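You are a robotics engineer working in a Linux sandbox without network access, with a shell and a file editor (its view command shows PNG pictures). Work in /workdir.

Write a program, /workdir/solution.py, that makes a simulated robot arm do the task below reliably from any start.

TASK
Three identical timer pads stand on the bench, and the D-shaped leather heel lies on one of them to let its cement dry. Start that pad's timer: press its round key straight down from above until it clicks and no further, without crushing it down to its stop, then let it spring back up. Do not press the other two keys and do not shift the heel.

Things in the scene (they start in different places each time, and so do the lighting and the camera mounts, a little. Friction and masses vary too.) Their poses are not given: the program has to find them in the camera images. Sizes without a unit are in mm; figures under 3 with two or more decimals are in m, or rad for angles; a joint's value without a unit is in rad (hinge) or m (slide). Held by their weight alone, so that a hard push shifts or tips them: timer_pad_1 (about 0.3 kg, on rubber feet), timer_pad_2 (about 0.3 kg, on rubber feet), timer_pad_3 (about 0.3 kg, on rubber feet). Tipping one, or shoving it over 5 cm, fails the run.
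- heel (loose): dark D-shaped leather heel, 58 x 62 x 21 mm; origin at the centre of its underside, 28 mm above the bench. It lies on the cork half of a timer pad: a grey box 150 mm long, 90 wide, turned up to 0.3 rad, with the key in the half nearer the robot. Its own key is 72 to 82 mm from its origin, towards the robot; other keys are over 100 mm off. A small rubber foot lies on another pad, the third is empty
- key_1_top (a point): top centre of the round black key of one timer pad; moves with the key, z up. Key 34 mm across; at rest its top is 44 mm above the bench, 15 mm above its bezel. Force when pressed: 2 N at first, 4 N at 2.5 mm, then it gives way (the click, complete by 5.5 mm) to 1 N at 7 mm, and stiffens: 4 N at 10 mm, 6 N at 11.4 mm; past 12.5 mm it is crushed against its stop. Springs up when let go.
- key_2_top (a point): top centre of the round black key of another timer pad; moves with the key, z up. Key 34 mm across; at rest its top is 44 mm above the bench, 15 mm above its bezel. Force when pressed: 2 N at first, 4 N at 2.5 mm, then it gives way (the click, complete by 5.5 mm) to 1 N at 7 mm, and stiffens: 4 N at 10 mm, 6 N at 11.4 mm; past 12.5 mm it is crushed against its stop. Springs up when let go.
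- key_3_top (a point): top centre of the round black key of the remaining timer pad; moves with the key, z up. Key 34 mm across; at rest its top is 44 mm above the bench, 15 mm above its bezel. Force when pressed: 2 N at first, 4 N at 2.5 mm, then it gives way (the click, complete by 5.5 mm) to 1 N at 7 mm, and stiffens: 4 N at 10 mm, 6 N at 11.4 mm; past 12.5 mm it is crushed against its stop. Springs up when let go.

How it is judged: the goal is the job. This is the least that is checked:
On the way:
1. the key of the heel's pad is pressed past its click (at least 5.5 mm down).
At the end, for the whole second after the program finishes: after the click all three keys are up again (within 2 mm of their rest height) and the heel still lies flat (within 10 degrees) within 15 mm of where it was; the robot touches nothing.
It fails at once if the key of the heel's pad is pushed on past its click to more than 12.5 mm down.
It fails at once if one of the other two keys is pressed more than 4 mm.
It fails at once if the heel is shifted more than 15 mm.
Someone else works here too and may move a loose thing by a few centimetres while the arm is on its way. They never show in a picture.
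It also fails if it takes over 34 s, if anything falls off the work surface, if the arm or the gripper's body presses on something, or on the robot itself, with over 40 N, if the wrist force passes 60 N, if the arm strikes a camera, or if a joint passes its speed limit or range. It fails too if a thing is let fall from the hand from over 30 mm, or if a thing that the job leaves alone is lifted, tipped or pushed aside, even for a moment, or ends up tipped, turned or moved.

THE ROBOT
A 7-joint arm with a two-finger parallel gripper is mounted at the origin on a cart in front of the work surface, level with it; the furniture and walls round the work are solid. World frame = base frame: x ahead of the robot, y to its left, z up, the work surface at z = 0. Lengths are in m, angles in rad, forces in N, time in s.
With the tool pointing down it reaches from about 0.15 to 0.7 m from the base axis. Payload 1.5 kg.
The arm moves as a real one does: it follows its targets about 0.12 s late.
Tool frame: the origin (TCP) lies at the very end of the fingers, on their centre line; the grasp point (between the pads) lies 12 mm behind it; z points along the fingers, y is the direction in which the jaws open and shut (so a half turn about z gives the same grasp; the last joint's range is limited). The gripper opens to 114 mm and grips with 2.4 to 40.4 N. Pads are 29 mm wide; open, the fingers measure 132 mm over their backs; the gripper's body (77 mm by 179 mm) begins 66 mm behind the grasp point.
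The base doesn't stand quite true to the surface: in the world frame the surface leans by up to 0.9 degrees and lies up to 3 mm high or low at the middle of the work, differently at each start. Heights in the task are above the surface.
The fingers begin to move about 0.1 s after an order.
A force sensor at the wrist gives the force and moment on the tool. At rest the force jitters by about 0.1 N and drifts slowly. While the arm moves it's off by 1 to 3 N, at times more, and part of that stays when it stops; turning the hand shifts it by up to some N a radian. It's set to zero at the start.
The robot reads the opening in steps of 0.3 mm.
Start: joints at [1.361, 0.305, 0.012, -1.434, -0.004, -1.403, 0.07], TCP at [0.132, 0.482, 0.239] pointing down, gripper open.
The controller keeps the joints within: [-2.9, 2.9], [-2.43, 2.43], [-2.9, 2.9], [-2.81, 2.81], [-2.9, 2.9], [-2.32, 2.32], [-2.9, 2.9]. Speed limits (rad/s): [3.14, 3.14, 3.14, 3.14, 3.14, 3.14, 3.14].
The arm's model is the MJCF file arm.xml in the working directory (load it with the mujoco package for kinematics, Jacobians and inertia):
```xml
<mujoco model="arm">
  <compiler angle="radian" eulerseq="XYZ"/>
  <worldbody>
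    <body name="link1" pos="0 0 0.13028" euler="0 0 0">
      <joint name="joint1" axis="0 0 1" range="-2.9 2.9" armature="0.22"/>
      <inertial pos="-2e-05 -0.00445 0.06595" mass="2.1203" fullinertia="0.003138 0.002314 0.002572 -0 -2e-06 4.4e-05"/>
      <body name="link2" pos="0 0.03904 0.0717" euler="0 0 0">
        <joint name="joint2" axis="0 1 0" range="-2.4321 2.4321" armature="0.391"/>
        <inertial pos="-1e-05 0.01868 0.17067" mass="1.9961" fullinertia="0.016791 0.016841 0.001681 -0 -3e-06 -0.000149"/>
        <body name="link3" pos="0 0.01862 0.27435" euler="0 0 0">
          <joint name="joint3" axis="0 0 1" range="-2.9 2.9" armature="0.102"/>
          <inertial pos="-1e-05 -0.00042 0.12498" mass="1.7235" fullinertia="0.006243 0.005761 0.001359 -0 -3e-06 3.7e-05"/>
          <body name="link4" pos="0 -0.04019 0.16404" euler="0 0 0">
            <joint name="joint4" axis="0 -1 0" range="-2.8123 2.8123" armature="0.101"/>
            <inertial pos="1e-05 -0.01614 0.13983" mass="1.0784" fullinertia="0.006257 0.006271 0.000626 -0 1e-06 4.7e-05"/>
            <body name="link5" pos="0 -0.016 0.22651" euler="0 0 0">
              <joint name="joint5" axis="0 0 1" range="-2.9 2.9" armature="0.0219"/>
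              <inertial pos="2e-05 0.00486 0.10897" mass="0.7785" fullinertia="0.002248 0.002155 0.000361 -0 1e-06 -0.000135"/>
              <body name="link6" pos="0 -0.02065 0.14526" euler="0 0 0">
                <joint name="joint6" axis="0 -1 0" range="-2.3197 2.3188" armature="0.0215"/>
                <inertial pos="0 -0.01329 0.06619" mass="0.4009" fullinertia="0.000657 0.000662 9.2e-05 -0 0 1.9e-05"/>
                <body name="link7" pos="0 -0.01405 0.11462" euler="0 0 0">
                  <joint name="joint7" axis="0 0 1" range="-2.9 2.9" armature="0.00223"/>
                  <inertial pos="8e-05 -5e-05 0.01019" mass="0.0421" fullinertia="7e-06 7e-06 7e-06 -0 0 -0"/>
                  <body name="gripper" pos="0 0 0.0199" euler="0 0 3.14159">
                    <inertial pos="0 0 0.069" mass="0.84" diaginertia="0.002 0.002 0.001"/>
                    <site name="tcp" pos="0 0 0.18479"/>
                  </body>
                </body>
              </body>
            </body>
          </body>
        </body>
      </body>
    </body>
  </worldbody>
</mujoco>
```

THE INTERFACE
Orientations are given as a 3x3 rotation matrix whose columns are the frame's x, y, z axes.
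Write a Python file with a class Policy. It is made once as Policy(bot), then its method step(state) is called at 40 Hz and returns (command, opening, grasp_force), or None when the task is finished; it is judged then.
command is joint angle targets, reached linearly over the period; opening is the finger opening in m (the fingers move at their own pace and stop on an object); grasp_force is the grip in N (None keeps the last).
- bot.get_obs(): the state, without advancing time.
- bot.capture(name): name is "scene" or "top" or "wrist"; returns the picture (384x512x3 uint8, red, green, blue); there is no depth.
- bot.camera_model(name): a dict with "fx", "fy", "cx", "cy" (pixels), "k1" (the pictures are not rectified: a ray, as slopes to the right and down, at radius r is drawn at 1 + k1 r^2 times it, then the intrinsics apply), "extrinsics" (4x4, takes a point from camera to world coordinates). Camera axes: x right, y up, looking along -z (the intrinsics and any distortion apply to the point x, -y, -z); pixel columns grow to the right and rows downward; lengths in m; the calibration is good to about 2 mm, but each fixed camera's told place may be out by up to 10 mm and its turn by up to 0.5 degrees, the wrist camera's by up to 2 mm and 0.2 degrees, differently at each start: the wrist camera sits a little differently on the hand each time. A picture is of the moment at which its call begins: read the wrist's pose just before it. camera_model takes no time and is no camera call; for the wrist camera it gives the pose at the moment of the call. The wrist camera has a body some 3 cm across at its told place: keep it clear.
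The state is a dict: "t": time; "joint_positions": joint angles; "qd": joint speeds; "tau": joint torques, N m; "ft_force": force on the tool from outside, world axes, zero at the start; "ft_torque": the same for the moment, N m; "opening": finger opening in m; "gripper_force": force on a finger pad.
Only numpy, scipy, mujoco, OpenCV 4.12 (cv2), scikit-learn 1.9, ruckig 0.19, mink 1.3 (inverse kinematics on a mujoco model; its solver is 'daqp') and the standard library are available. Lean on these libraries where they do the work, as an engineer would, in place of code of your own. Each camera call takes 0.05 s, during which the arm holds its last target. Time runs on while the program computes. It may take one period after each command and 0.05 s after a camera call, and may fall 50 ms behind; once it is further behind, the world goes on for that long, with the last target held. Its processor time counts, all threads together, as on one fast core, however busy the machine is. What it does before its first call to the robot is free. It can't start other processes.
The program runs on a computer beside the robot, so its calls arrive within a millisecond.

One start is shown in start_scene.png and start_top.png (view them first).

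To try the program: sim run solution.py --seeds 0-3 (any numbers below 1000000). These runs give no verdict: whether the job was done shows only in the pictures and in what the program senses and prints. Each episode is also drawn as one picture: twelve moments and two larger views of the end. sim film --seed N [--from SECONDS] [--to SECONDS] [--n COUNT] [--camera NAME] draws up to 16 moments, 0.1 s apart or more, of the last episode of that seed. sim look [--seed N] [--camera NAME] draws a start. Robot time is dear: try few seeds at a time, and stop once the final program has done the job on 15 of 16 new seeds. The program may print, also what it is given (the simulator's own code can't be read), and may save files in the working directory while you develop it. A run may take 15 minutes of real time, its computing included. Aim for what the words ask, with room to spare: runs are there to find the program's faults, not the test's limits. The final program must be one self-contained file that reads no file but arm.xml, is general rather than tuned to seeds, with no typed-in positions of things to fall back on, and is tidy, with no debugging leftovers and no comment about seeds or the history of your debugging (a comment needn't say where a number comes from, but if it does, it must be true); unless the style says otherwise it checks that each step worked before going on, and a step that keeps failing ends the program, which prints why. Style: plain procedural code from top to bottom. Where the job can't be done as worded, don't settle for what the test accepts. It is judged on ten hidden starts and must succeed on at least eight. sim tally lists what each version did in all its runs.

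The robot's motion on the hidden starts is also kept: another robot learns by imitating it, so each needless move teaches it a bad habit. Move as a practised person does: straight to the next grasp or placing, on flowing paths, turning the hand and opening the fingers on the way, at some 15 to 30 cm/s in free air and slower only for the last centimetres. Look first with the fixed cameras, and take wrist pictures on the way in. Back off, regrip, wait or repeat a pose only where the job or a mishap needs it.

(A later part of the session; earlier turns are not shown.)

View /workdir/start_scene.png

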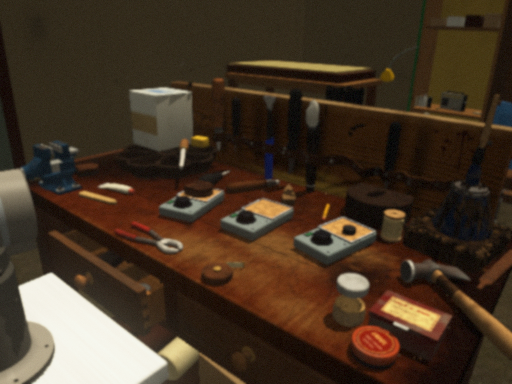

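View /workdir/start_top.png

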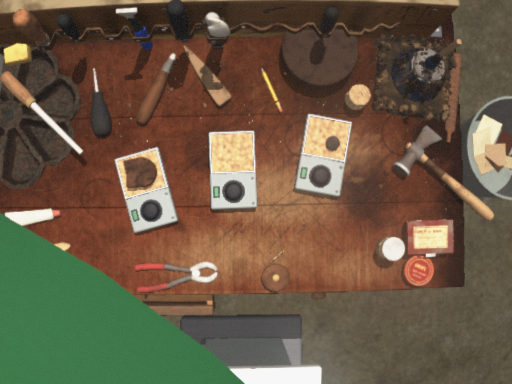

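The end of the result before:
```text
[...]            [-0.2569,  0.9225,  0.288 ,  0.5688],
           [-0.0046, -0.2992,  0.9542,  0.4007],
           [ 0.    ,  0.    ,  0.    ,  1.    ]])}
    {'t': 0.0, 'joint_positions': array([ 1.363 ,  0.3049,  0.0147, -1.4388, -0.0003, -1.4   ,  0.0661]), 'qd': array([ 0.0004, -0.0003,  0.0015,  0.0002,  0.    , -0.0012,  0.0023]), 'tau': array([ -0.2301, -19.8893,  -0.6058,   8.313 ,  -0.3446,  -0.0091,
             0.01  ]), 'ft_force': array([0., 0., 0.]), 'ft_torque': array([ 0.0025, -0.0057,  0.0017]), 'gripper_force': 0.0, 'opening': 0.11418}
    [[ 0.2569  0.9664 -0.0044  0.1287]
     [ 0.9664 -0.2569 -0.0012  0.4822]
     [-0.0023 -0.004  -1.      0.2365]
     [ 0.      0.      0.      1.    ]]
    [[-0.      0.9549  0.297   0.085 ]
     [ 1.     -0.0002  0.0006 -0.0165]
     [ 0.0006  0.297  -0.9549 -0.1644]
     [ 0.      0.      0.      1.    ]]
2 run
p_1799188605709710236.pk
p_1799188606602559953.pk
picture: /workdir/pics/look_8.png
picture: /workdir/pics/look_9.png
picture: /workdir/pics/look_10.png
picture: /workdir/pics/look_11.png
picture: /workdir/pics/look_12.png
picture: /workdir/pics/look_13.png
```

```bash
cd /workdir; cat > v.py <<'E'
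import cv2,numpy as np,pickle,glob
def project(c,P):
    T=np.array(c['extrinsics']);p=(P-T[:3,3])@T[:3,:3]
    a=p[...,0]/-p[...,2];b=p[...,1]/p[...,2];s=1+c['k1']*(a*a+b*b)
    return np.stack([c['fx']*a*s+c['cx'],c['fy']*b*s+c['cy']],-1)
out=[]
for f in sorted(glob.glob('data/p_*')):
    d=pickle.load(open(f,'rb'));row=[]
    for n in('top','scene'):
        X,Y=np.meshgrid(np.arange(.8,.35,-.001),np.arange(.4,-.4,-.001),indexing='ij')
        uv=project(d[n][0],np.stack([X,Y,X*0+.028],-1)).astype('f4')
        row.append(cv2.remap(d[n][1],uv,None,cv2.INTER_CUBIC)[...,::-1])
    out.append(np.hstack(row))
cv2.imwrite('m.png',np.vstack(out))
I=[cv2.imread(f'pics/look_{i}.png') for i in range(8,14)]
cv2.imwrite('m2.png',np.vstack([np.hstack(I[:3]),np.hstack(I[3:6])]))
E
python3 v.py
```

View /workdir/m.png

View /workdir/m2.png

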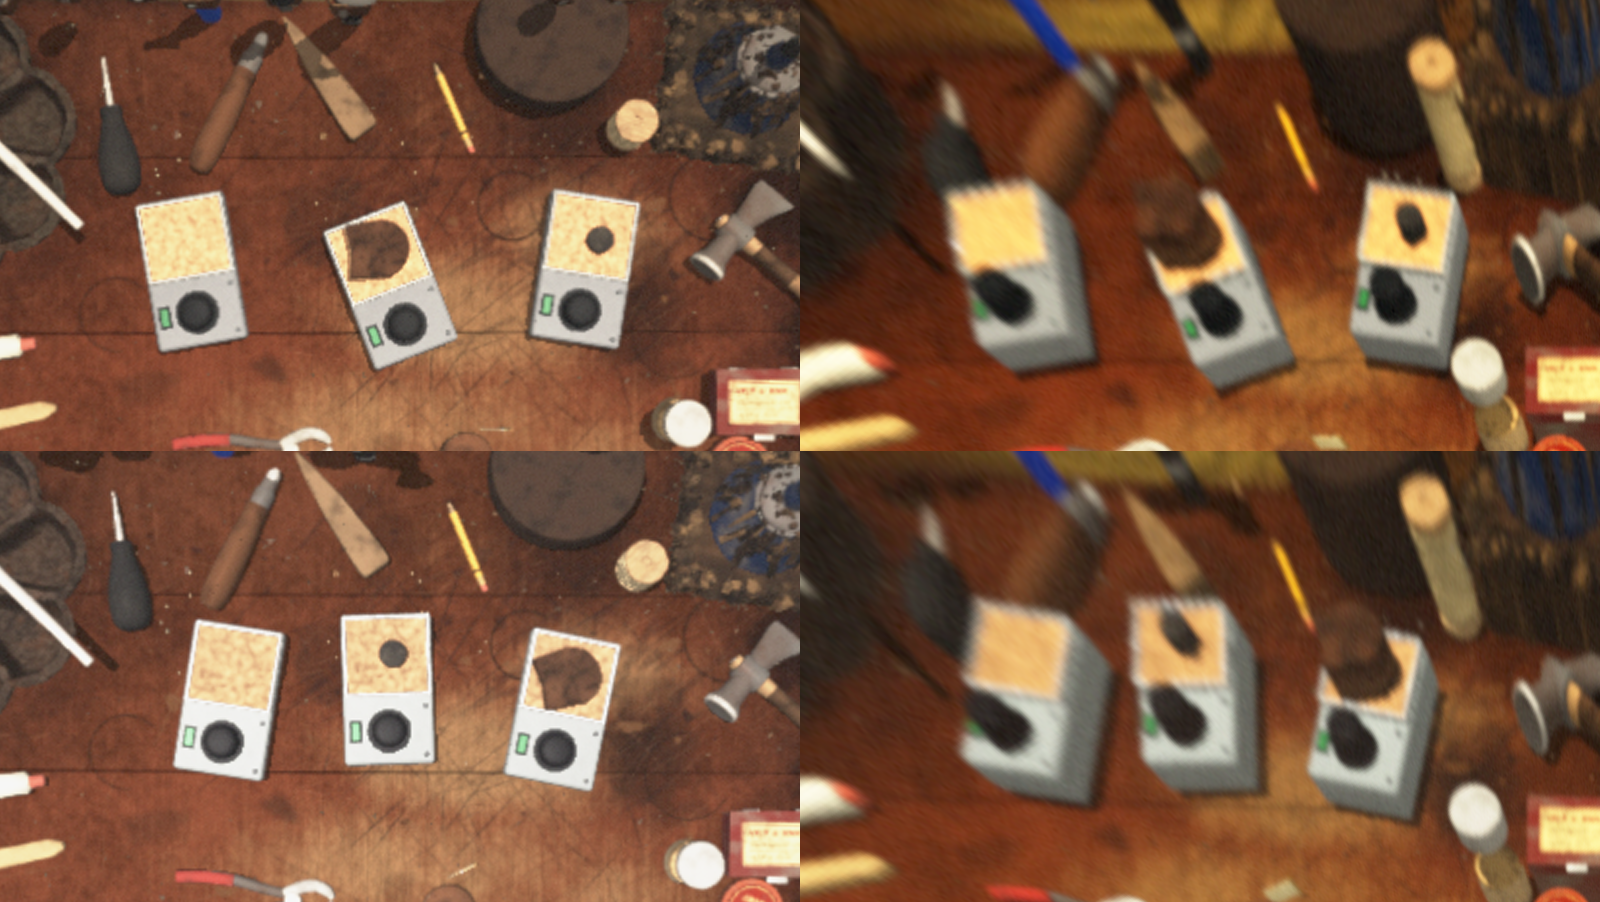

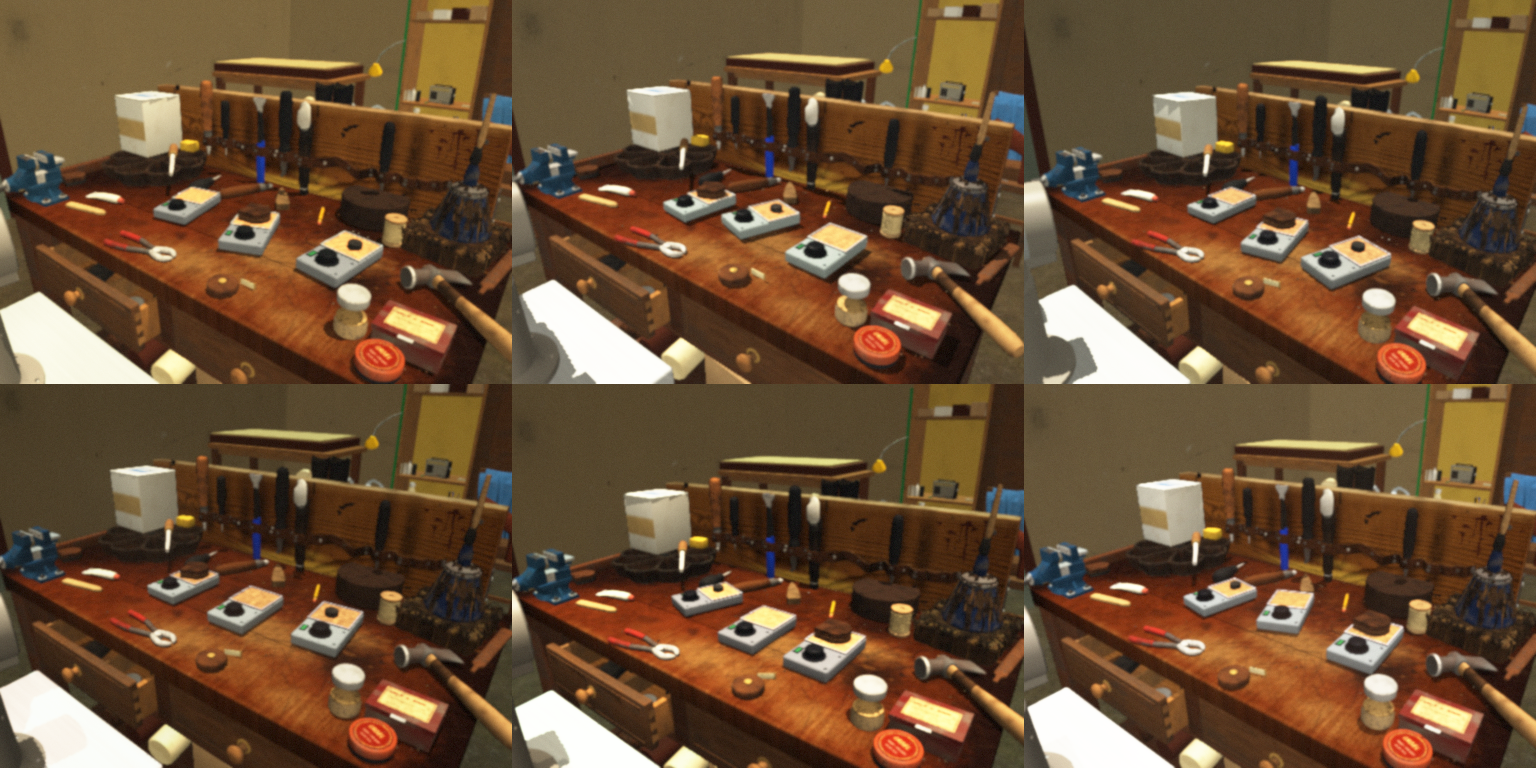

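```bash
cd /workdir; cat > solution.py <<'E'
"""Start the timer of the pad that carries the leather heel.

The fixed cameras pick the pad. The hand shuts its fingers while it sweeps to
the key, corrects its aim from wrist pictures, presses until the wrist sensor
feels the click, and lifts off.
"""
from collections import namedtuple

import cv2
import mink
import mujoco
import numpy as np
import ruckig

PERIOD = 0.025
GRIP = 20.0

# A pad, in a frame at its key's axis with x towards the cork (m).
PAD_TOP = 0.028
PAD_NEAR, PAD_FAR, PAD_HALF_WIDTH = -0.036, 0.114, 0.045
CORK_NEAR, CORK_FAR, CORK_HALF_WIDTH = 0.044, 0.106, 0.037
KEY_TOP, KEY_RADIUS, BEZEL_RADIUS = 0.044, 0.017, 0.022

# Motion (m, m/s).
TRAVEL_SPEED = 0.28
PRESS_SPEED = 0.012
CREEP_HEIGHT = 0.014        # above the key, where the slow press begins
VERTICAL_HEIGHT = 0.045     # above the key, where the sweep has become vertical
LIFT_HEIGHT = 0.05
LOOK_DISTANCES = (0.22, 0.12, 0.06)     # path left at each wrist picture

Pad = namedtuple("Pad", "key yaw match cover")
Arm = namedtuple("Arm", "command measured tool posture")


class Failure(Exception):
    """A step that did not work and cannot be put right."""


# ---------------------------------------------------------------- seeing

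def take_picture(bot, name):
    camera = bot.camera_model(name)
    return camera, bot.capture(name)


def sample(view, xy):
    """Colours at a 2-D array of world points on the plane of the pads' tops."""
    camera, image = view
    pose = np.asarray(camera["extrinsics"])
    points = np.dstack([xy, np.full(xy.shape[:2], PAD_TOP)])
    local = (points - pose[:3, 3]) @ pose[:3, :3]
    depth = np.maximum(-local[..., 2], 1e-3)
    right, down = local[..., 0] / depth, -local[..., 1] / depth
    scale = np.maximum(1 + camera["k1"] * (right ** 2 + down ** 2), 0.7)
    columns = (camera["fx"] * right * scale + camera["cx"]).astype(np.float32)
    rows = (camera["fy"] * down * scale + camera["cy"]).astype(np.float32)
    return cv2.remap(image, columns, rows, cv2.INTER_LINEAR).astype(np.float32)


def grid(xs, ys):
    return np.stack(np.meshgrid(xs, ys, indexing="ij"), axis=-1)


def to_world(points, key, yaw):
    c, s = np.cos(yaw), np.sin(yaw)
    return key + points @ np.array([[c, s], [-s, c]])


def key_parallax(view, key):
    """Where the key's top appears on the pad's plane, relative to its axis."""
    eye = np.asarray(view[0]["extrinsics"])[:3, 3]
    return (key - eye[:2]) * (KEY_TOP - PAD_TOP) / (eye[2] - KEY_TOP)


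def pad_yaw(view, key):
    """The turn that best puts both long edges of the box on steps in brightness."""
    yaws = np.linspace(-0.5, 0.5, 41)
    inner, outer = PAD_HALF_WIDTH - 0.004, PAD_HALF_WIDTH + 0.003
    lines = grid(np.linspace(PAD_NEAR, PAD_FAR, 30), [-inner, inner, -outer, outer])
    points = np.concatenate([to_world(lines, key, yaw) for yaw in yaws])
    light = sample(view, points).mean(axis=2).reshape(len(yaws), -1, 4)
    return yaws[np.argmax(light.mean(axis=1) @ [1, 1, -1, -1])]


def cork_cover(view, key, yaw):
    """The share of the pad's cork that something dark hides."""
    cork = grid(np.linspace(CORK_NEAR, CORK_FAR, 24),
                np.linspace(-CORK_HALF_WIDTH, CORK_HALF_WIDTH, 28))
    panel = grid(np.linspace(-0.03, 0.03, 12), np.linspace(-0.04, 0.04, 16))
    grey = np.percentile(sample(view, to_world(panel, key, yaw))[..., 0], 70)
    return np.mean(sample(view, to_world(cork, key, yaw))[..., 0] < 0.7 * grey)


def find_pads(view, centre, reach):
    """Pads whose key, a dark disc on a light panel, is within reach of centre."""
    cell, half = 0.002, 16
    centre = np.asarray(centre)
    xs, ys = (c + cell * np.arange(-round(r / cell) - half, round(r / cell) + half + 1)
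              for c, r in zip(centre, reach))
    whiteness = sample(view, grid(xs, ys)).min(axis=2)

    span = cell * np.arange(-half, half + 1)
    patch = grid(span, span)
    dark = ((np.linalg.norm(patch, axis=2) < BEZEL_RADIUS)
            | (np.linalg.norm(patch - key_parallax(view, centre), axis=2) < KEY_RADIUS))
    match = cv2.matchTemplate(whiteness, (~dark).astype(np.float32), cv2.TM_CCOEFF_NORMED)

    pads = []
    while len(pads) < 3:
        _, best, _, (column, row) = cv2.minMaxLoc(match)
        if best < 0.6:
            break
        cv2.circle(match, (column, row), round(0.09 / cell), 0, -1)
        key = np.array([xs[row + half], ys[column + half]])
        yaw = pad_yaw(view, key)
        pads.append(Pad(key, yaw, best, cork_cover(view, key, yaw)))
    return pads
E
cat > t.py <<'E'
import pickle,glob,time,numpy as np,cv2
from solution import *
np.set_printoptions(precision=3,suppress=True)
def show(n,v):
    t=time.process_time();p=find_pads(v,(0.45,0),(0.25,0.4));t=time.process_time()-t
    print(n,'%.3f'%t,' | '.join(f'{q.key} y{q.yaw:.2f} m{q.match:.2f} c{q.cover:.2f}' for q in sorted(p,key=lambda q:-q.key[1])))
for f in sorted(glob.glob('data/p_*')):
    d=pickle.load(open(f,'rb'))
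    for n in('top','scene'): show(n,d[n])
for i in range(1,7):
    show('top',(d['top'][0],cv2.imread(f'pics/look_{i}.png')[...,::-1].copy()))
E
python3 t.py
```

```text
top 0.076 [0.488 0.204] y0.15 m0.88 c0.00 | [ 0.476 -0.004] y0.35 m0.88 c0.58 | [ 0.492 -0.18 ] y-0.15 m0.90 c0.11
scene 0.020 [0.496 0.188] y0.20 m0.87 c0.00 | [ 0.484 -0.022] y0.40 m0.89 c0.62 | [ 0.496 -0.198] y-0.10 m0.84 c0.17
top 0.018 [0.51  0.178] y-0.15 m0.92 c0.00 | [0.52 0.01] y0.05 m0.93 c0.12 | [ 0.502 -0.154] y-0.20 m0.91 c0.63
scene 0.018 [0.52  0.192] y-0.15 m0.87 c0.00 | [0.526 0.014] y0.08 m0.89 c0.20 | [ 0.502 -0.158] y-0.15 m0.87 c0.72
top 0.017 [0.524 0.218] y0.18 m0.89 c0.00 | [0.514 0.008] y0.38 m0.88 c0.60 | [ 0.532 -0.168] y-0.15 m0.92 c0.11
top 0.018 [0.496 0.188] y-0.10 m0.90 c0.66 | [0.526 0.034] y-0.32 m0.86 c0.12 | [ 0.506 -0.156] y-0.02 m0.92 c0.00
top 0.018 [0.522 0.204] y0.05 m0.90 c0.00 | [ 0.488 -0.008] y0.30 m0.83 c0.59 | [ 0.5   -0.144] y-0.28 m0.85 c0.11
top 0.018 [0.472 0.214] y0.00 m0.93 c0.65 | [0.47  0.018] y0.05 m0.93 c0.00 | [ 0.512 -0.156] y0.12 m0.92 c0.11
top 0.018 [0.528 0.22 ] y-0.35 m0.83 c0.11 | [0.476 0.012] y0.00 m0.91 c0.00 | [ 0.478 -0.14 ] y-0.02 m0.91 c0.59
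top 0.018 [0.526 0.2  ] y-0.20 m0.86 c0.12 | [0.554 0.01 ] y0.33 m0.86 c0.00 | [ 0.526 -0.174] y0.00 m0.92 c0.62
```

```bash
cd /workdir; grep -c "def " solution.py; cat >> solution.py <<'E'


def heel_pad(pads):
    """The one pad whose cork is largely hidden; the rubber foot hides little."""
    laden = [pad for pad in pads if 0.27 < pad.cover < 0.9]
    return laden[0] if len(laden) == 1 else None


def choose_pad(bot):
    for name in ("top", "scene", "top", "scene"):
        pad = heel_pad(find_pads(take_picture(bot, name), *WORKSPACE))
        if pad is not None:
            return pad
    raise Failure("neither fixed camera shows a pad with the heel on it")


def sight_pad(bot, key):
    return heel_pad(find_pads(take_picture(bot, "wrist"), key, (0.08, 0.08)))


# ---------------------------------------------------------------- moving

def make_arm():
    model = mujoco.MjModel.from_xml_path("arm.xml")
    return Arm(mink.Configuration(model), mink.Configuration(model),
               mink.FrameTask("tcp", "site", position_cost=1.0, orientation_cost=0.3),
               mink.PostureTask(model, cost=[0, 0, 0.01, 0, 0, 0, 0]))


def tool_pose(arm, state):
    arm.measured.update(np.asarray(state["joint_positions"]))
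    return arm.measured.get_transform_frame_to_world("tcp", "site")


def command(arm, position, yaw):
    """The command for shut fingers pointing straight down at a position."""
    down = mink.SO3.from_rpy_radians(np.pi, 0.0, yaw)
    arm.tool.set_target(mink.SE3.from_rotation_and_translation(down, position))
    for _ in range(2):
        velocity = mink.solve_ik(arm.command, [arm.tool, arm.posture], PERIOD, "daqp", 1e-6)
        arm.command.integrate_inplace(velocity, PERIOD)
    return arm.command.q, 0.0, GRIP


def sweep_path(start, key):
    """Points, and their arc lengths, on a curve that ends straight above the key."""
    above = np.append(key, start[2])
    bend_end = np.append(key, KEY_TOP + VERTICAL_HEIGHT)
    u = np.linspace(0, 1, 200)[:, None]
    bend = (1 - u) ** 3 * start + 3 * u * (1 - u) * above + u ** 3 * bend_end
    bend[:, 2:] -= 3 * u ** 2 * (1 - u) * 0.4 * (start[2] - bend_end[2])
    points = np.vstack([bend, np.append(key, KEY_TOP + CREEP_HEIGHT)])
    steps = np.linalg.norm(np.diff(points, axis=0), axis=1)
    return points, np.append(0.0, np.cumsum(steps))


def approach(bot, arm, pad):
    """Sweep to just above the key, arriving at pressing speed."""
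    start = tool_pose(arm, bot.get_obs())
    points, lengths = sweep_path(start.translation(), pad.key)
    length = lengths[-1]
    start_yaw = start.rotation().compute_yaw_radians()
    end_yaw = np.arctan2(pad.key[1], pad.key[0])

    # Three axes: progress along the path, and the correction of aim in x and y.
    planner = ruckig.Ruckig(3, PERIOD)
    plan, now = ruckig.InputParameter(3), ruckig.OutputParameter(3)
    plan.synchronization = ruckig.Synchronization.No
    plan.max_velocity = [TRAVEL_SPEED, 0.15, 0.15]
    plan.max_acceleration = [0.6, 0.8, 0.8]
    plan.max_jerk = [3.0, 6.0, 6.0]
    plan.current_position = [0.0, 0.0, 0.0]
    plan.target_position = [length, 0.0, 0.0]
    plan.target_velocity = [PRESS_SPEED, 0.0, 0.0]

    key, looks, progress = pad.key, list(LOOK_DISTANCES), 0.0
    while True:
        if looks and length - progress < looks[0]:
            looks.pop(0)
            seen = sight_pad(bot, key)
            if seen is not None:
                key = seen.key
                plan.target_position = [length, *(key - pad.key)]
        result = planner.update(plan, now)
        now.pass_to_input(plan)
        progress, *correction = now.new_position
        position = np.array([np.interp(progress, lengths, axis) for axis in points.T])
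        position[:2] += correction
        turned = np.sin(0.5 * np.pi * min(progress / (length - 0.05), 1.0))
        yield command(arm, position, start_yaw + turned * (end_yaw - start_yaw))
        if result != ruckig.Result.Working:
            return position, end_yaw


def press(bot, arm, position, yaw):
    heights, forces = [], []
    position = position.copy()
    floor = KEY_TOP - 0.014
    while position[2] > floor:
        position[2] -= PRESS_SPEED * PERIOD
        yield command(arm, position, yaw)
        state = bot.get_obs()
        heights.append(tool_pose(arm, state).translation()[2])
        forces.append(state["ft_force"][2])
        f = np.array(forces[8:])
        if len(f) > 2:
            k = f.argmax()
            if f[k] - f[:k + 1].min() > 3 and f[-1] < f[k] - 0.6:
                floor = heights[8 + k] - 0.005
    for _ in range(12):
        yield command(arm, position, yaw)
    return position


def lift(arm, position, yaw):
    for u in np.linspace(0, 1, 32):
        rise = (KEY_TOP + LIFT_HEIGHT - position[2]) * u ** 3 * (10 - 15 * u + 6 * u ** 2)
        yield command(arm, position + [0, 0, rise], yaw)


def start_timer(bot, arm):
    arm.command.update(np.asarray(bot.get_obs()["joint_positions"]))
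    arm.posture.set_target_from_configuration(arm.command)
    pad = choose_pad(bot)
    position, yaw = yield from approach(bot, arm, pad)
    position = yield from press(bot, arm, position, yaw)
    yield from lift(arm, position, yaw)
    sight_pad(bot, position[:2])


class Policy:
    def __init__(self, bot):
        self.commands = start_timer(bot, make_arm())

    def step(self, state):
        try:
            return next(self.commands, None)
        except Failure as failure:
            print(f"Stopped: {failure}.")
            return None
E
sed -i 's/^GRIP = 20.0/GRIP = 20.0\nWORKSPACE = (0.45, 0.0), (0.25, 0.40)   # centre and half sizes of the area searched/' solution.py
cat > devtail.py <<'E'

# ---- development logging
import pickle as _pk, time as _tm
np.set_printoptions(precision=4,suppress=True)
_L={'steps':[],'pics':[]}
_tp,_fp,_P=take_picture,find_pads,Policy
def take_picture(bot,name):
    s=bot.get_obs();v=_tp(bot,name);_L['pics'].append((name,s,v));print(name,'t=%.2f'%s['t']);return v
def find_pads(*a):
    p=_fp(*a);print('  ',' | '.join(f'{q.key} y{q.yaw:.2f} m{q.match:.2f} c{q.cover:.2f}' for q in p));return p
class Policy(_P):
    def step(self,state):
        r=super().step(state);_L['steps'].append((state,None if r is None else np.array(r[0])))
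        if r is None:
            f=f'data/r_{_tm.time_ns()}.pk';_pk.dump(_L,open(f,'wb'));print(f)
        return r
E
cat > plot.py <<'E'
import sys,pickle,numpy as np,cv2,glob
from solution import *
arm=make_arm()
def chart(series,title,w=520,h=280):
    im=np.full((h,w,3),255,'u1');X=np.concatenate([s[0] for s in series]);Y=np.concatenate([s[1] for s in series])
    x0,x1,y0,y1=X.min(),X.max(),Y.min(),Y.max()
    fx=lambda x:40+(x-x0)/(x1-x0)*(w-55);fy=lambda y:h-20-(y-y0)/(y1-y0)*(h-40)
    def ticks(a,b):
        s=min(c*10.**e for e in range(-3,4) for c in(1,2,5) if (b-a)/(c*10.**e)<14);return np.arange(np.ceil(a/s)*s,b,s)
    for t in ticks(x0,x1): cv2.line(im,(int(fx(t)),20),(int(fx(t)),h-20),(225,)*3);cv2.putText(im,'%g'%round(t,3),(int(fx(t))-8,h-5),0,.35,0)
    for t in ticks(y0,y1): cv2.line(im,(40,int(fy(t))),(w,int(fy(t))),(225,)*3);cv2.putText(im,'%g'%round(t,3),(2,int(fy(t))),0,.35,0)
    for s,c in zip(series,[(0,0,220),(0,160,0),(220,0,0),(0,0,0)]): cv2.polylines(im,[np.c_[fx(s[0]),fy(s[1])].astype('i4')],False,c,1,cv2.LINE_AA)
    cv2.putText(im,title,(50,14),0,.45,0);return im
def load(f):
    L=pickle.load(open(f,'rb'));S=L['steps'][:-1]
    t=np.array([s['t'] for s,_ in S]);P=np.array([tool_pose(arm,s).translation() for s,_ in S]);C=np.array([tool_pose(arm,{'joint_positions':c}).translation() for _,c in S]);F=np.array([s['ft_force'] for s,_ in S])
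    return L,t,P,C,F
if __name__=='__main__':
  rows=[];pics=[]
  for f in sorted(glob.glob('data/r_*'))[-int(sys.argv[1]):]:
    L,t,P,C,F=load(f);m=P[:,2]<.064;k=P[:,2]<.12
    rows.append(np.hstack([chart([(t[1:],np.linalg.norm(np.diff(P,axis=0),axis=1)/np.diff(t))],'speed',400),chart([(t[k],1e3*(P-C)[k,i]) for i in range(2)]+[(t[k],np.clip(1e3*(P-C)[k,2],-5,5))],'meas-cmd',400),chart([(t,F[:,i]) for i in range(3)],'F',400),chart([(1e3*P[m,2],F[m,2]),(1e3*C[m,2],F[m,2])],'Fz vs z (red meas, green cmd)')]))
    w=[v[1][...,::-1] for n,s,v in L['pics'] if n=='wrist'][-4:];pics.append(np.hstack(w+[w[0]*0]*(4-len(w))))
  cv2.imwrite('m.png',np.vstack(rows));cv2.imwrite('m2.png',np.vstack(pics))
E
cat solution.py devtail.py > dev.py; sim run dev.py --seeds 0-1 && python3 plot.py 2
```

```text
8
seed 0: ran (7.95 s)
  peaks (forces smoothed over 0.04 s; joint_speed as a share of its limit): {'wrist_N': 4.08, 'joint_speed': 0.25}
  printed:
    top t=0.00
       [0.52 0.01] y0.05 m0.93 c0.12 | [0.51  0.178] y-0.15 m0.92 c0.00 | [ 0.502 -0.154] y-0.20 m0.91 c0.63
    wrist t=2.60
       [ 0.498 -0.156] y-0.17 m0.88 c0.89
    wrist t=3.00
       [ 0.496 -0.156] y-0.17 m0.73 c0.17
    wrist t=3.27
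       [ 0.496 -0.156] y-0.17 m0.78 c0.03
    wrist t=6.60
       [ 0.496 -0.156] y-0.17 m0.72 c0.02
    data/r_1799215224562234509.pk
seed 1: ran (7.52 s)
  peaks (forces smoothed over 0.04 s; joint_speed as a share of its limit): {'wrist_N': 4.17, 'joint_speed': 0.27}
  printed:
    top t=0.00
       [ 0.492 -0.18 ] y-0.15 m0.90 c0.11 | [0.488 0.204] y0.15 m0.88 c0.00 | [ 0.476 -0.004] y0.35 m0.88 c0.58
    wrist t=2.12
       [ 0.484 -0.016] y0.38 m0.84 c0.67
    wrist t=2.52
       [ 0.482 -0.016] y0.38 m0.81 c0.54
    wrist t=2.80
       [ 0.482 -0.016] y0.38 m0.69 c0.55
    wrist t=6.17
       [ 0.482 -0.016] y0.38 m0.63 c0.42
    data/r_1799215224685047501.pk
seed 0 drawn, picture: /workdir/pics/film_4_0.png
seed 1 drawn, picture: /workdir/pics/film_4_1.png
2 run
```

View /workdir/m.png

View /workdir/m2.png

View /workdir/pics/film_4_0.png

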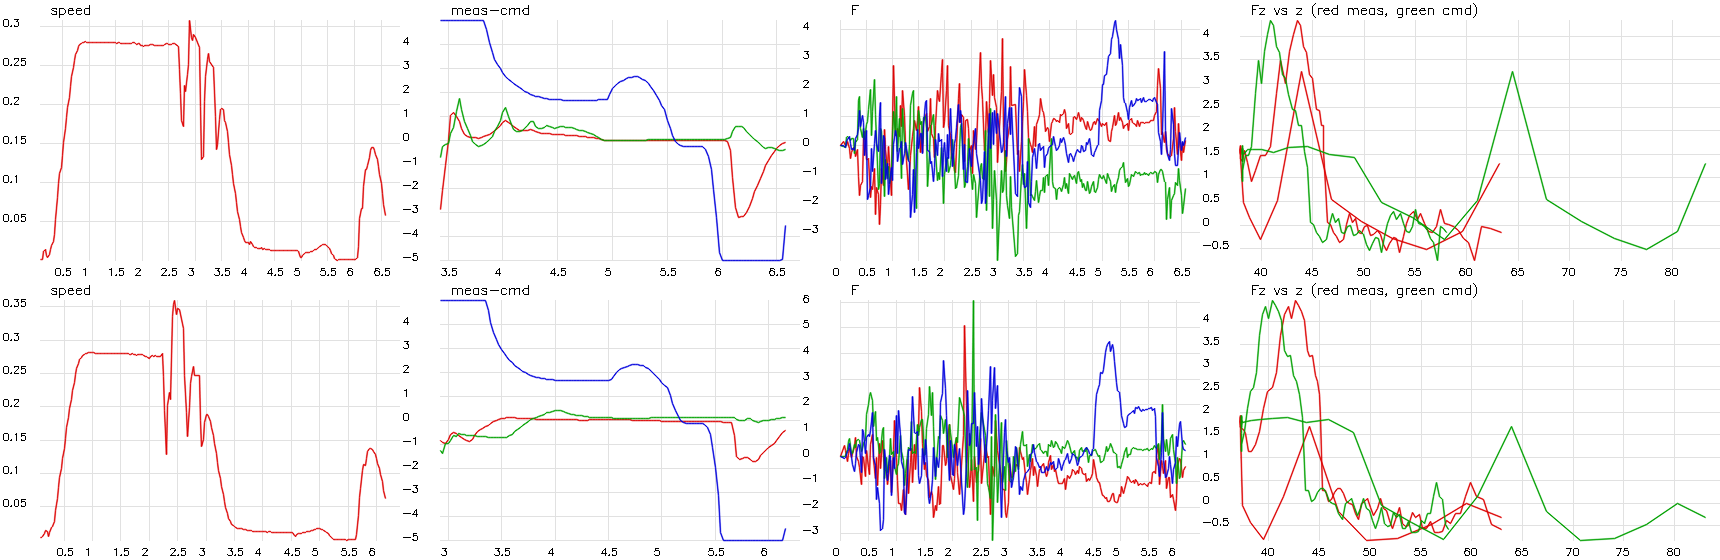

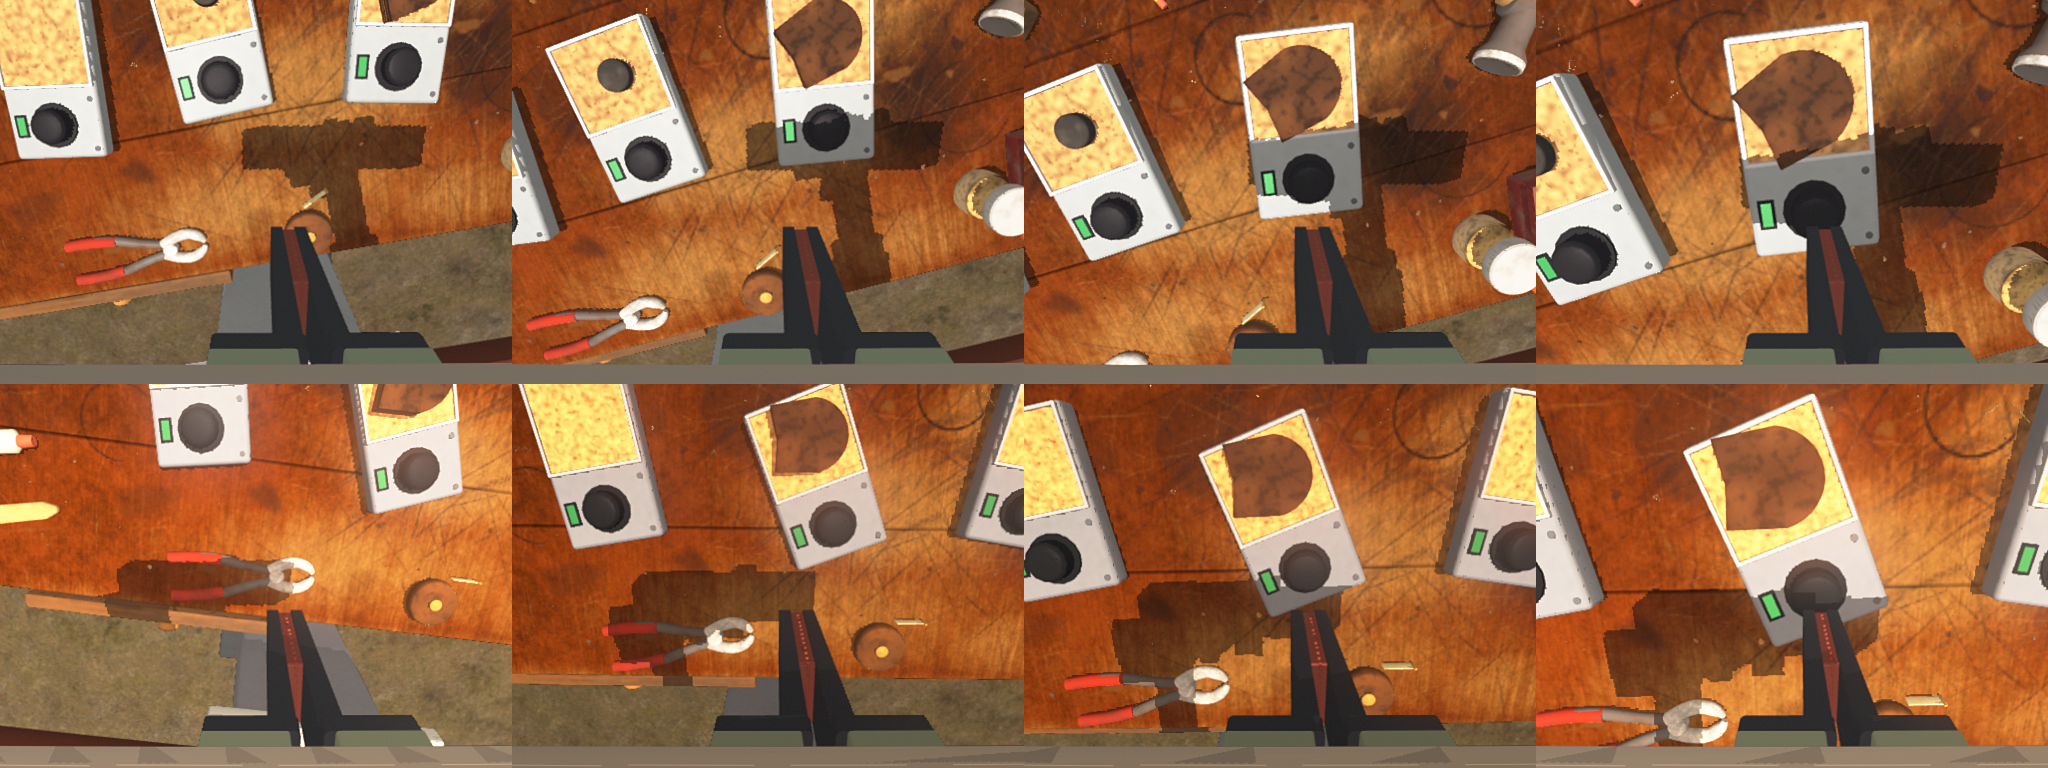

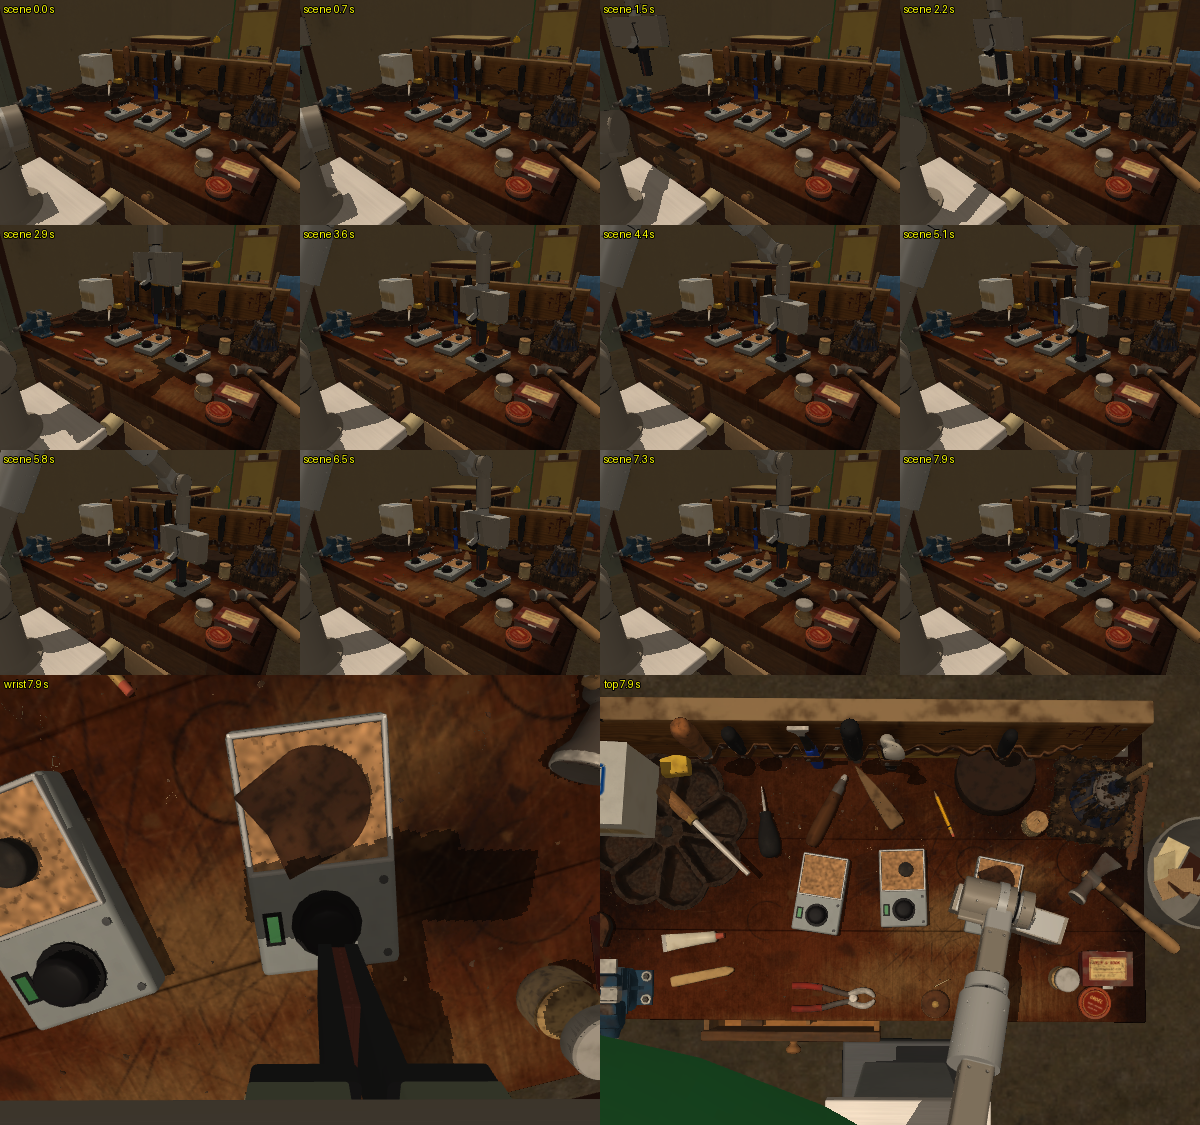

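```bash
cd /workdir; cat > edit.py <<'E'
s=open('solution.py').read()
def between(a,b,new):
    global s
    i=s.index(a);j=s.index(b,i);s=s[:i]+new+s[j:]
between('# Motion (m','Pad = named','''# The key's resistance (N) against its travel (m).
KEY_TRAVEL = (0.0, 0.0003, 0.0025, 0.007, 0.010, 0.0114)
KEY_FORCE = (0.0, 2.0, 4.0, 1.0, 4.0, 6.0)
CLICK_DEPTH = 0.0055
PRESS_DEPTH = 0.0075
FORCE_LIMIT = 8.0
HEIGHT_DOUBT = 0.011        # how far the key's top may be from its nominal height

# Motion (m, m/s).
TRAVEL_SPEED = 0.28
CLOSING_SPEED = 0.16
PRESS_SPEED = 0.015
RELEASE_SPEED = 0.03
CREEP_HEIGHT = 0.013        # above the key, where the slow press begins
VERTICAL_HEIGHT = 0.045     # above the key, where the sweep has become vertical
LIFT_HEIGHT = 0.055
LOOK_DISTANCES = (0.11, 0.015)      # path left at each wrist picture

''')
between('def cork_cover','def find_pads','''def cork_cover(view, key, yaw):
    """The share of the pad's cork that something dark hides."""
    cork = grid(np.linspace(CORK_NEAR, CORK_FAR, 24),
                np.linspace(-CORK_HALF_WIDTH, CORK_HALF_WIDTH, 28))
    green = sample(view, to_world(cork, key, yaw))[..., 1]
    return np.mean(green < 0.65 * np.percentile(green, 92))


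def outline_match(image, template):
    """How well edge directions agree at each place; tolerant of shadow and glare."""
    edges = np.dstack(np.gradient(np.log(image + 20)))
    edges /= np.sqrt(np.sum(edges ** 2, axis=2, keepdims=True) + 0.08 ** 2)
    outline = np.dstack(np.gradient(template))
    return (cv2.matchTemplate(edges, outline, cv2.TM_CCORR)
            / np.linalg.norm(outline, axis=2).sum())


''')
between('    dark = ((','    pads = []','''    outside = np.minimum(np.linalg.norm(patch, axis=2) - BEZEL_RADIUS,
                         np.linalg.norm(patch - key_parallax(view, centre), axis=2) - KEY_RADIUS)
    template = np.clip(0.5 + outside / cell, 0, 1).astype(np.float32)
    match = 0.5 * (cv2.matchTemplate(whiteness, template, cv2.TM_CCOEFF_NORMED)
                   + outline_match(whiteness, template))

''')
s=s.replace('def find_pads(view, centre, reach):','def find_pads(view, centre, reach, least_match):').replace('if best < 0.6:','if best < least_match:').replace('is within reach of centre."""','is within reach of centre; best first."""')
between('def heel_pad','# -----------------------------------------------------'+'----------- moving','''def choose_pad(bot):
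    """The one pad whose cork is largely hidden; the rubber foot hides little."""
    for name in ("top", "scene", "top", "scene"):
        pads = find_pads(take_picture(bot, name), *WORKSPACE, 0.65)
        laden = [pad for pad in pads if pad.cover > 0.35]
        if len(laden) == 1:
            return laden[0]
    raise Failure("neither fixed camera shows which pad carries the heel")


def sight_pad(bot, key):
    """The pad whose key the wrist camera finds near the expected place, or None."""
    pads = find_pads(take_picture(bot, "wrist"), key, (0.07, 0.07), 0.5)
    return pads[0] if pads else None


def check_heel(pad):
    if pad is None:
        raise Failure("the wrist camera does not find the pad")
    if pad.cover < 0.15:
        raise Failure("the heel is no longer on the pad")


''')
between('def sweep_path','class Policy','''def sweep_path(start, key):
    """Points, and their arc lengths, on a curve that ends straight above the key."""
    bend_end = np.append(key, KEY_TOP + VERTICAL_HEIGHT)
    high = np.append(key, start[2])
    middle = 0.5 * (high + bend_end)
    u = np.linspace(0, 1, 200)[:, None]
    bend = BPoly(np.array([start, high, middle, bend_end])[:, None], [0, 1])(u[:, 0])
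    points = np.vstack([bend, np.append(key, KEY_TOP + CREEP_HEIGHT)])
    steps = np.linalg.norm(np.diff(points, axis=0), axis=1)
    return points, np.append(0.0, np.cumsum(steps))


def make_planner(start, speed, acceleration, jerk):
    """A jerk-limited planner whose axes each move at their own pace."""
    axes = len(start)
    plan = ruckig.InputParameter(axes)
    plan.synchronization = ruckig.Synchronization.No
    plan.current_position = start
    plan.max_velocity, plan.max_acceleration, plan.max_jerk = speed, acceleration, jerk
    return ruckig.Ruckig(axes, PERIOD), plan, ruckig.OutputParameter(axes)


def approach(bot, arm, key):
    """Sweep to just above the key, arriving at pressing speed.

    Returns the tool's position and yaw, and the pad as the wrist camera last saw it.
    """
    start = tool_pose(arm, bot.get_obs())
    points, lengths = sweep_path(start.translation(), key)
    bend_length, length = lengths[-2:]
    start_yaw = start.rotation().compute_yaw_radians()
    end_yaw = np.arctan2(key[1], key[0])

    # Three axes: progress along the path, and the correction of aim in x and y.
    planner, plan, now = make_planner([0.0, 0.0, 0.0], [TRAVEL_SPEED, 0.15, 0.15],
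                                      [0.6, 0.6, 0.6], [3.0, 3.0, 3.0])
    plan.target_position = [length, 0.0, 0.0]
    plan.target_velocity = [PRESS_SPEED, 0.0, 0.0]

    pad, looks = None, list(LOOK_DISTANCES)
    while True:
        result = planner.update(plan, now)
        now.pass_to_input(plan)
        progress, *correction = now.new_position
        position = np.array([np.interp(progress, lengths, axis) for axis in points.T])
        position[:2] += correction
        turned = np.sin(0.5 * np.pi * min(progress / bend_length, 1.0))
        yield command(arm, position, start_yaw + turned * (end_yaw - start_yaw))
        if result == ruckig.Result.Finished:
            return position, end_yaw, pad

        if looks and length - progress < looks[0]:
            distance = looks.pop(0)
            seen = sight_pad(bot, key if pad is None else pad.key)
            if seen is not None:
                pad = seen
                plan.target_position = [length, *(pad.key - key)]
            elif distance > 0.005:
                looks = sorted(looks + [distance / 2], reverse=True)
            # The picture has checked the arm's speed: go on slower instead of lurching.
            speed, *sideways = plan.current_velocity
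            plan.current_velocity = [min(speed, CLOSING_SPEED), *sideways]
            plan.max_velocity = [CLOSING_SPEED, *plan.max_velocity[1:]]


def feel(bot, arm):
    """The height of the fingertips and the upward force on them."""
    state = bot.get_obs()
    return tool_pose(arm, state).translation()[2], state["ft_force"][2]


def fit_key(trace):
    """Fit the key's force curve to (height, force) samples.

    Returns the key's rest height, the sensor's offset, and the share of the
    force's variance that the curve explains.
    """
    heights, forces = np.transpose(trace)
    tops = KEY_TOP + np.arange(-HEIGHT_DOUBT, HEIGHT_DOUBT, 0.0001)
    residuals = forces - np.interp(tops[:, None] - heights, KEY_TRAVEL, KEY_FORCE)
    best = np.argmin(residuals.var(axis=1))
    return tops[best], residuals[best].mean(), 1 - residuals[best].var() / (forces.var() + 1e-9)


def press(bot, arm, position, yaw):
    """Push straight down into the soft spot just past the click.

    Returns the tool's position, the key's rest height, the sensor's offset,
    and whether the click was felt.
    """
    position = position.copy()
    trace, waited = [], 0.0
    while True:
        height, force = feel(bot, arm)
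        trace.append((height, force))
        top, offset, explained = fit_key(trace)
        bottom = top - PRESS_DEPTH
        if force - offset > FORCE_LIMIT:
            return position, top, offset, False
        if height < bottom + 0.0005 or waited > 0.4:
            return position, top, offset, explained > 0.5 and top - height > CLICK_DEPTH + 0.0005
        if position[2] > bottom:
            position[2] = max(position[2] - PRESS_SPEED * PERIOD, bottom)
        else:
            waited += PERIOD
        yield command(arm, position, yaw)


def release(bot, arm, position, yaw, top, offset):
    """Ease off the key and lift clear. Returns whether the key followed the fingers up."""
    planner, plan, now = make_planner([position[2]], [RELEASE_SPEED], [0.6], [3.0])
    plan.target_position = [KEY_TOP + LIFT_HEIGHT]
    pushes, result = [], None
    while result != ruckig.Result.Finished:
        height, force = feel(bot, arm)
        if 0.0005 < top - height < 0.003:
            pushes.append(force - offset)
        if plan.current_position[0] > top:
            plan.max_velocity = [CLOSING_SPEED]
        result = planner.update(plan, now)
        now.pass_to_input(plan)
        yield command(arm, np.append(position[:2], now.new_position), yaw)
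    return max(pushes, default=0.0) > 1.0


def start_timer(bot, arm):
    """The whole job, as a stream of commands."""
    arm.command.update(np.asarray(bot.get_obs()["joint_positions"]))
    arm.posture.set_target_from_configuration(arm.command)
    pad = choose_pad(bot)
    for _ in range(2):
        position, yaw, pad = yield from approach(bot, arm, pad.key)
        check_heel(pad)
        position, top, offset, clicked = yield from press(bot, arm, position, yaw)
        sprang_back = yield from release(bot, arm, position, yaw, top, offset)
        if clicked:
            break
    else:
        raise Failure("no click was felt in two presses")
    if not sprang_back:
        raise Failure("the key clicked but was not felt to spring back")
    check_heel(sight_pad(bot, pad.key))
    print("Timer started: the key clicked and sprang back, and the heel is on its pad.")


''')
s=s.replace('''    u = np.linspace(0, 1, 200)[:, None]
    bend = BPoly(np.array([start, high, middle, bend_end])[:, None], [0, 1])(u[:, 0])
    points = np.vstack([bend, np''','''    bend = BPoly(np.array([start, high, middle, bend_end])[:, None], [0, 1])
    points = np.vstack([bend(np.linspace(0, 1, 200)), np''').replace('import ruckig\n','import ruckig\nfrom scipy.interpolate import BPoly\n')
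open('solution.py','w').write(s)
E
python3 edit.py; cat > t.py <<'E'
import pickle,glob,time,numpy as np,cv2,sys
import solution
src=open('solution.py').read().replace('len(pads) < 3','len(pads) < N').replace('round(0.09 / cell)','round(0.02 / cell)');exec(src)
np.set_printoptions(precision=3,suppress=True)
def show(n,v,w=WORKSPACE):
    t=time.process_time();p=find_pads(v,*w,0.01);t=time.process_time()-t
    print(n,'%.3f'%t,' | '.join(f'{q.key} y{q.yaw:.2f} m{q.match:.2f} c{q.cover:.2f}' for q in p))
N=4
for f in sorted(glob.glob('data/p_*')):
    d=pickle.load(open(f,'rb'))
    for n in('top','scene'): show(n,d[n])
for i in range(1,7): show('top',(d['top'][0],cv2.imread(f'pics/look_{i}.png')[...,::-1].copy()))
for i in range(8,14): show('scene',(d['scene'][0],cv2.imread(f'pics/look_{i}.png')[...,::-1].copy()))
N=2;arm=make_arm()
for f in sorted(glob.glob('data/r_*')):
    L=pickle.load(open(f,'rb'));k=tool_pose(arm,L['steps'][-1][0]).translation()[:2]
    for n,s,v in L['pics']:
        if n=='wrist': show('w z%.3f'%tool_pose(arm,s).translation()[2],v,(k,(.07,.07)))
E
python3 t.py
```

```text
top 0.033 [ 0.49 -0.18] y-0.15 m0.91 c0.12 | [0.488 0.202] y0.18 m0.91 c0.00 | [ 0.476 -0.004] y0.35 m0.90 c0.65 | [0.554 0.012] y-0.30 m0.47 c0.00
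scene 0.028 [ 0.486 -0.02 ] y0.38 m0.89 c0.73 | [0.498 0.19 ] y0.18 m0.85 c0.00 | [ 0.498 -0.196] y-0.12 m0.81 c0.22 | [ 0.632 -0.222] y-0.30 m0.62 c0.57
top 0.027 [0.52 0.01] y0.05 m0.93 c0.13 | [0.51  0.178] y-0.15 m0.93 c0.00 | [ 0.502 -0.154] y-0.20 m0.91 c0.64 | [ 0.328 -0.002] y-0.38 m0.50 c0.01
scene 0.028 [0.528 0.016] y0.05 m0.85 c0.25 | [0.52  0.192] y-0.15 m0.84 c0.00 | [ 0.504 -0.156] y-0.17 m0.82 c0.77 | [0.6   0.004] y0.50 m0.60 c0.55
top 0.028 [ 0.532 -0.168] y-0.15 m0.93 c0.13 | [0.514 0.008] y0.38 m0.91 c0.65 | [0.522 0.216] y0.20 m0.91 c0.00 | [0.354 0.022] y-0.15 m0.47 c0.02
top 0.027 [0.496 0.188] y-0.10 m0.91 c0.72 | [ 0.506 -0.156] y-0.02 m0.91 c0.00 | [0.526 0.034] y-0.32 m0.88 c0.14 | [0.578 0.19 ] y0.23 m0.47 c0.18
top 0.027 [0.522 0.204] y0.05 m0.88 c0.00 | [ 0.5   -0.144] y-0.28 m0.86 c0.12 | [ 0.488 -0.008] y0.30 m0.84 c0.60 | [0.564 0.01 ] y0.10 m0.48 c0.00
top 0.029 [0.47  0.018] y0.05 m0.94 c0.00 | [0.47  0.214] y0.00 m0.93 c0.65 | [ 0.512 -0.156] y0.12 m0.92 c0.12 | [ 0.576 -0.37 ] y0.03 m0.46 c0.68
top 0.027 [0.476 0.012] y0.00 m0.89 c0.00 | [ 0.478 -0.142] y0.00 m0.89 c0.63 | [0.526 0.22 ] y-0.35 m0.87 c0.11 | [ 0.558 -0.15 ] y-0.30 m0.53 c0.44
top 0.027 [ 0.526 -0.174] y0.00 m0.92 c0.64 | [0.554 0.01 ] y0.33 m0.89 c0.00 | [0.524 0.2  ] y-0.20 m0.88 c0.12 | [ 0.342 -0.4  ] y0.48 m0.48 c0.49
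scene 0.027 [ 0.466 -0.034] y0.40 m0.88 c0.70 | [0.49 0.19] y0.18 m0.83 c0.00 | [ 0.47  -0.214] y-0.15 m0.80 c0.22 | [ 0.6   -0.244] y0.12 m0.62 c0.68
scene 0.028 [0.51  0.038] y-0.40 m0.86 c0.27 | [ 0.47  -0.166] y-0.02 m0.83 c0.00 | [0.496 0.212] y-0.22 m0.83 c0.77 | [0.588 0.004] y-0.07 m0.63 c0.79
scene 0.028 [ 0.448 -0.046] y0.25 m0.87 c0.65 | [0.506 0.178] y-0.07 m0.83 c0.00 | [ 0.444 -0.186] y-0.35 m0.80 c0.21 | [ 0.52  -0.032] y0.12 m0.60 c0.15
scene 0.027 [0.478 0.004] y0.15 m0.87 c0.01 | [0.502 0.228] y-0.07 m0.83 c0.67 | [ 0.502 -0.184] y0.12 m0.79 c0.24 | [0.584 0.208] y0.38 m0.58 c0.29
scene 0.028 [ 0.416 -0.046] y-0.02 m0.82 c0.05 | [0.464 0.158] y-0.42 m0.82 c0.23 | [ 0.416 -0.198] y0.00 m0.75 c0.69 | [ 0.482 -0.202] y0.20 m0.59 c0.53
scene 0.028 [ 0.496 -0.044] y0.40 m0.86 c0.00 | [0.468 0.154] y-0.15 m0.86 c0.25 | [ 0.466 -0.228] y0.05 m0.76 c0.69 | [0.562 0.054] y-0.47 m0.59 c0.65
w z0.209 0.005 [ 0.498 -0.154] y-0.20 m0.87 c0.89 | [ 0.558 -0.162] y-0.12 m0.33 c0.00
w z0.184 0.004 [ 0.496 -0.156] y-0.17 m0.80 c0.72 | [ 0.496 -0.088] y0.00 m0.41 c0.44
w z0.145 0.004 [ 0.496 -0.156] y-0.17 m0.82 c0.67 | [ 0.568 -0.18 ] y-0.50 m0.37 c0.74
w z0.092 0.004 [ 0.496 -0.156] y-0.15 m0.71 c0.72 | [ 0.568 -0.18 ] y-0.50 m0.35 c0.79
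w z0.213 0.004 [ 0.484 -0.016] y0.38 m0.86 c0.78 | [ 0.424 -0.084] y0.30 m0.33 c0.47
w z0.186 0.004 [ 0.484 -0.016] y0.38 m0.86 c0.72 | [0.546 0.022] y-0.47 m0.37 c0.88
w z0.145 0.004 [ 0.482 -0.016] y0.38 m0.76 c0.67 | [0.55  0.004] y0.15 m0.35 c0.54
w z0.091 0.004 [ 0.482 -0.016] y0.38 m0.66 c0.68 | [0.55  0.004] y0.15 m0.37 c0.71
```

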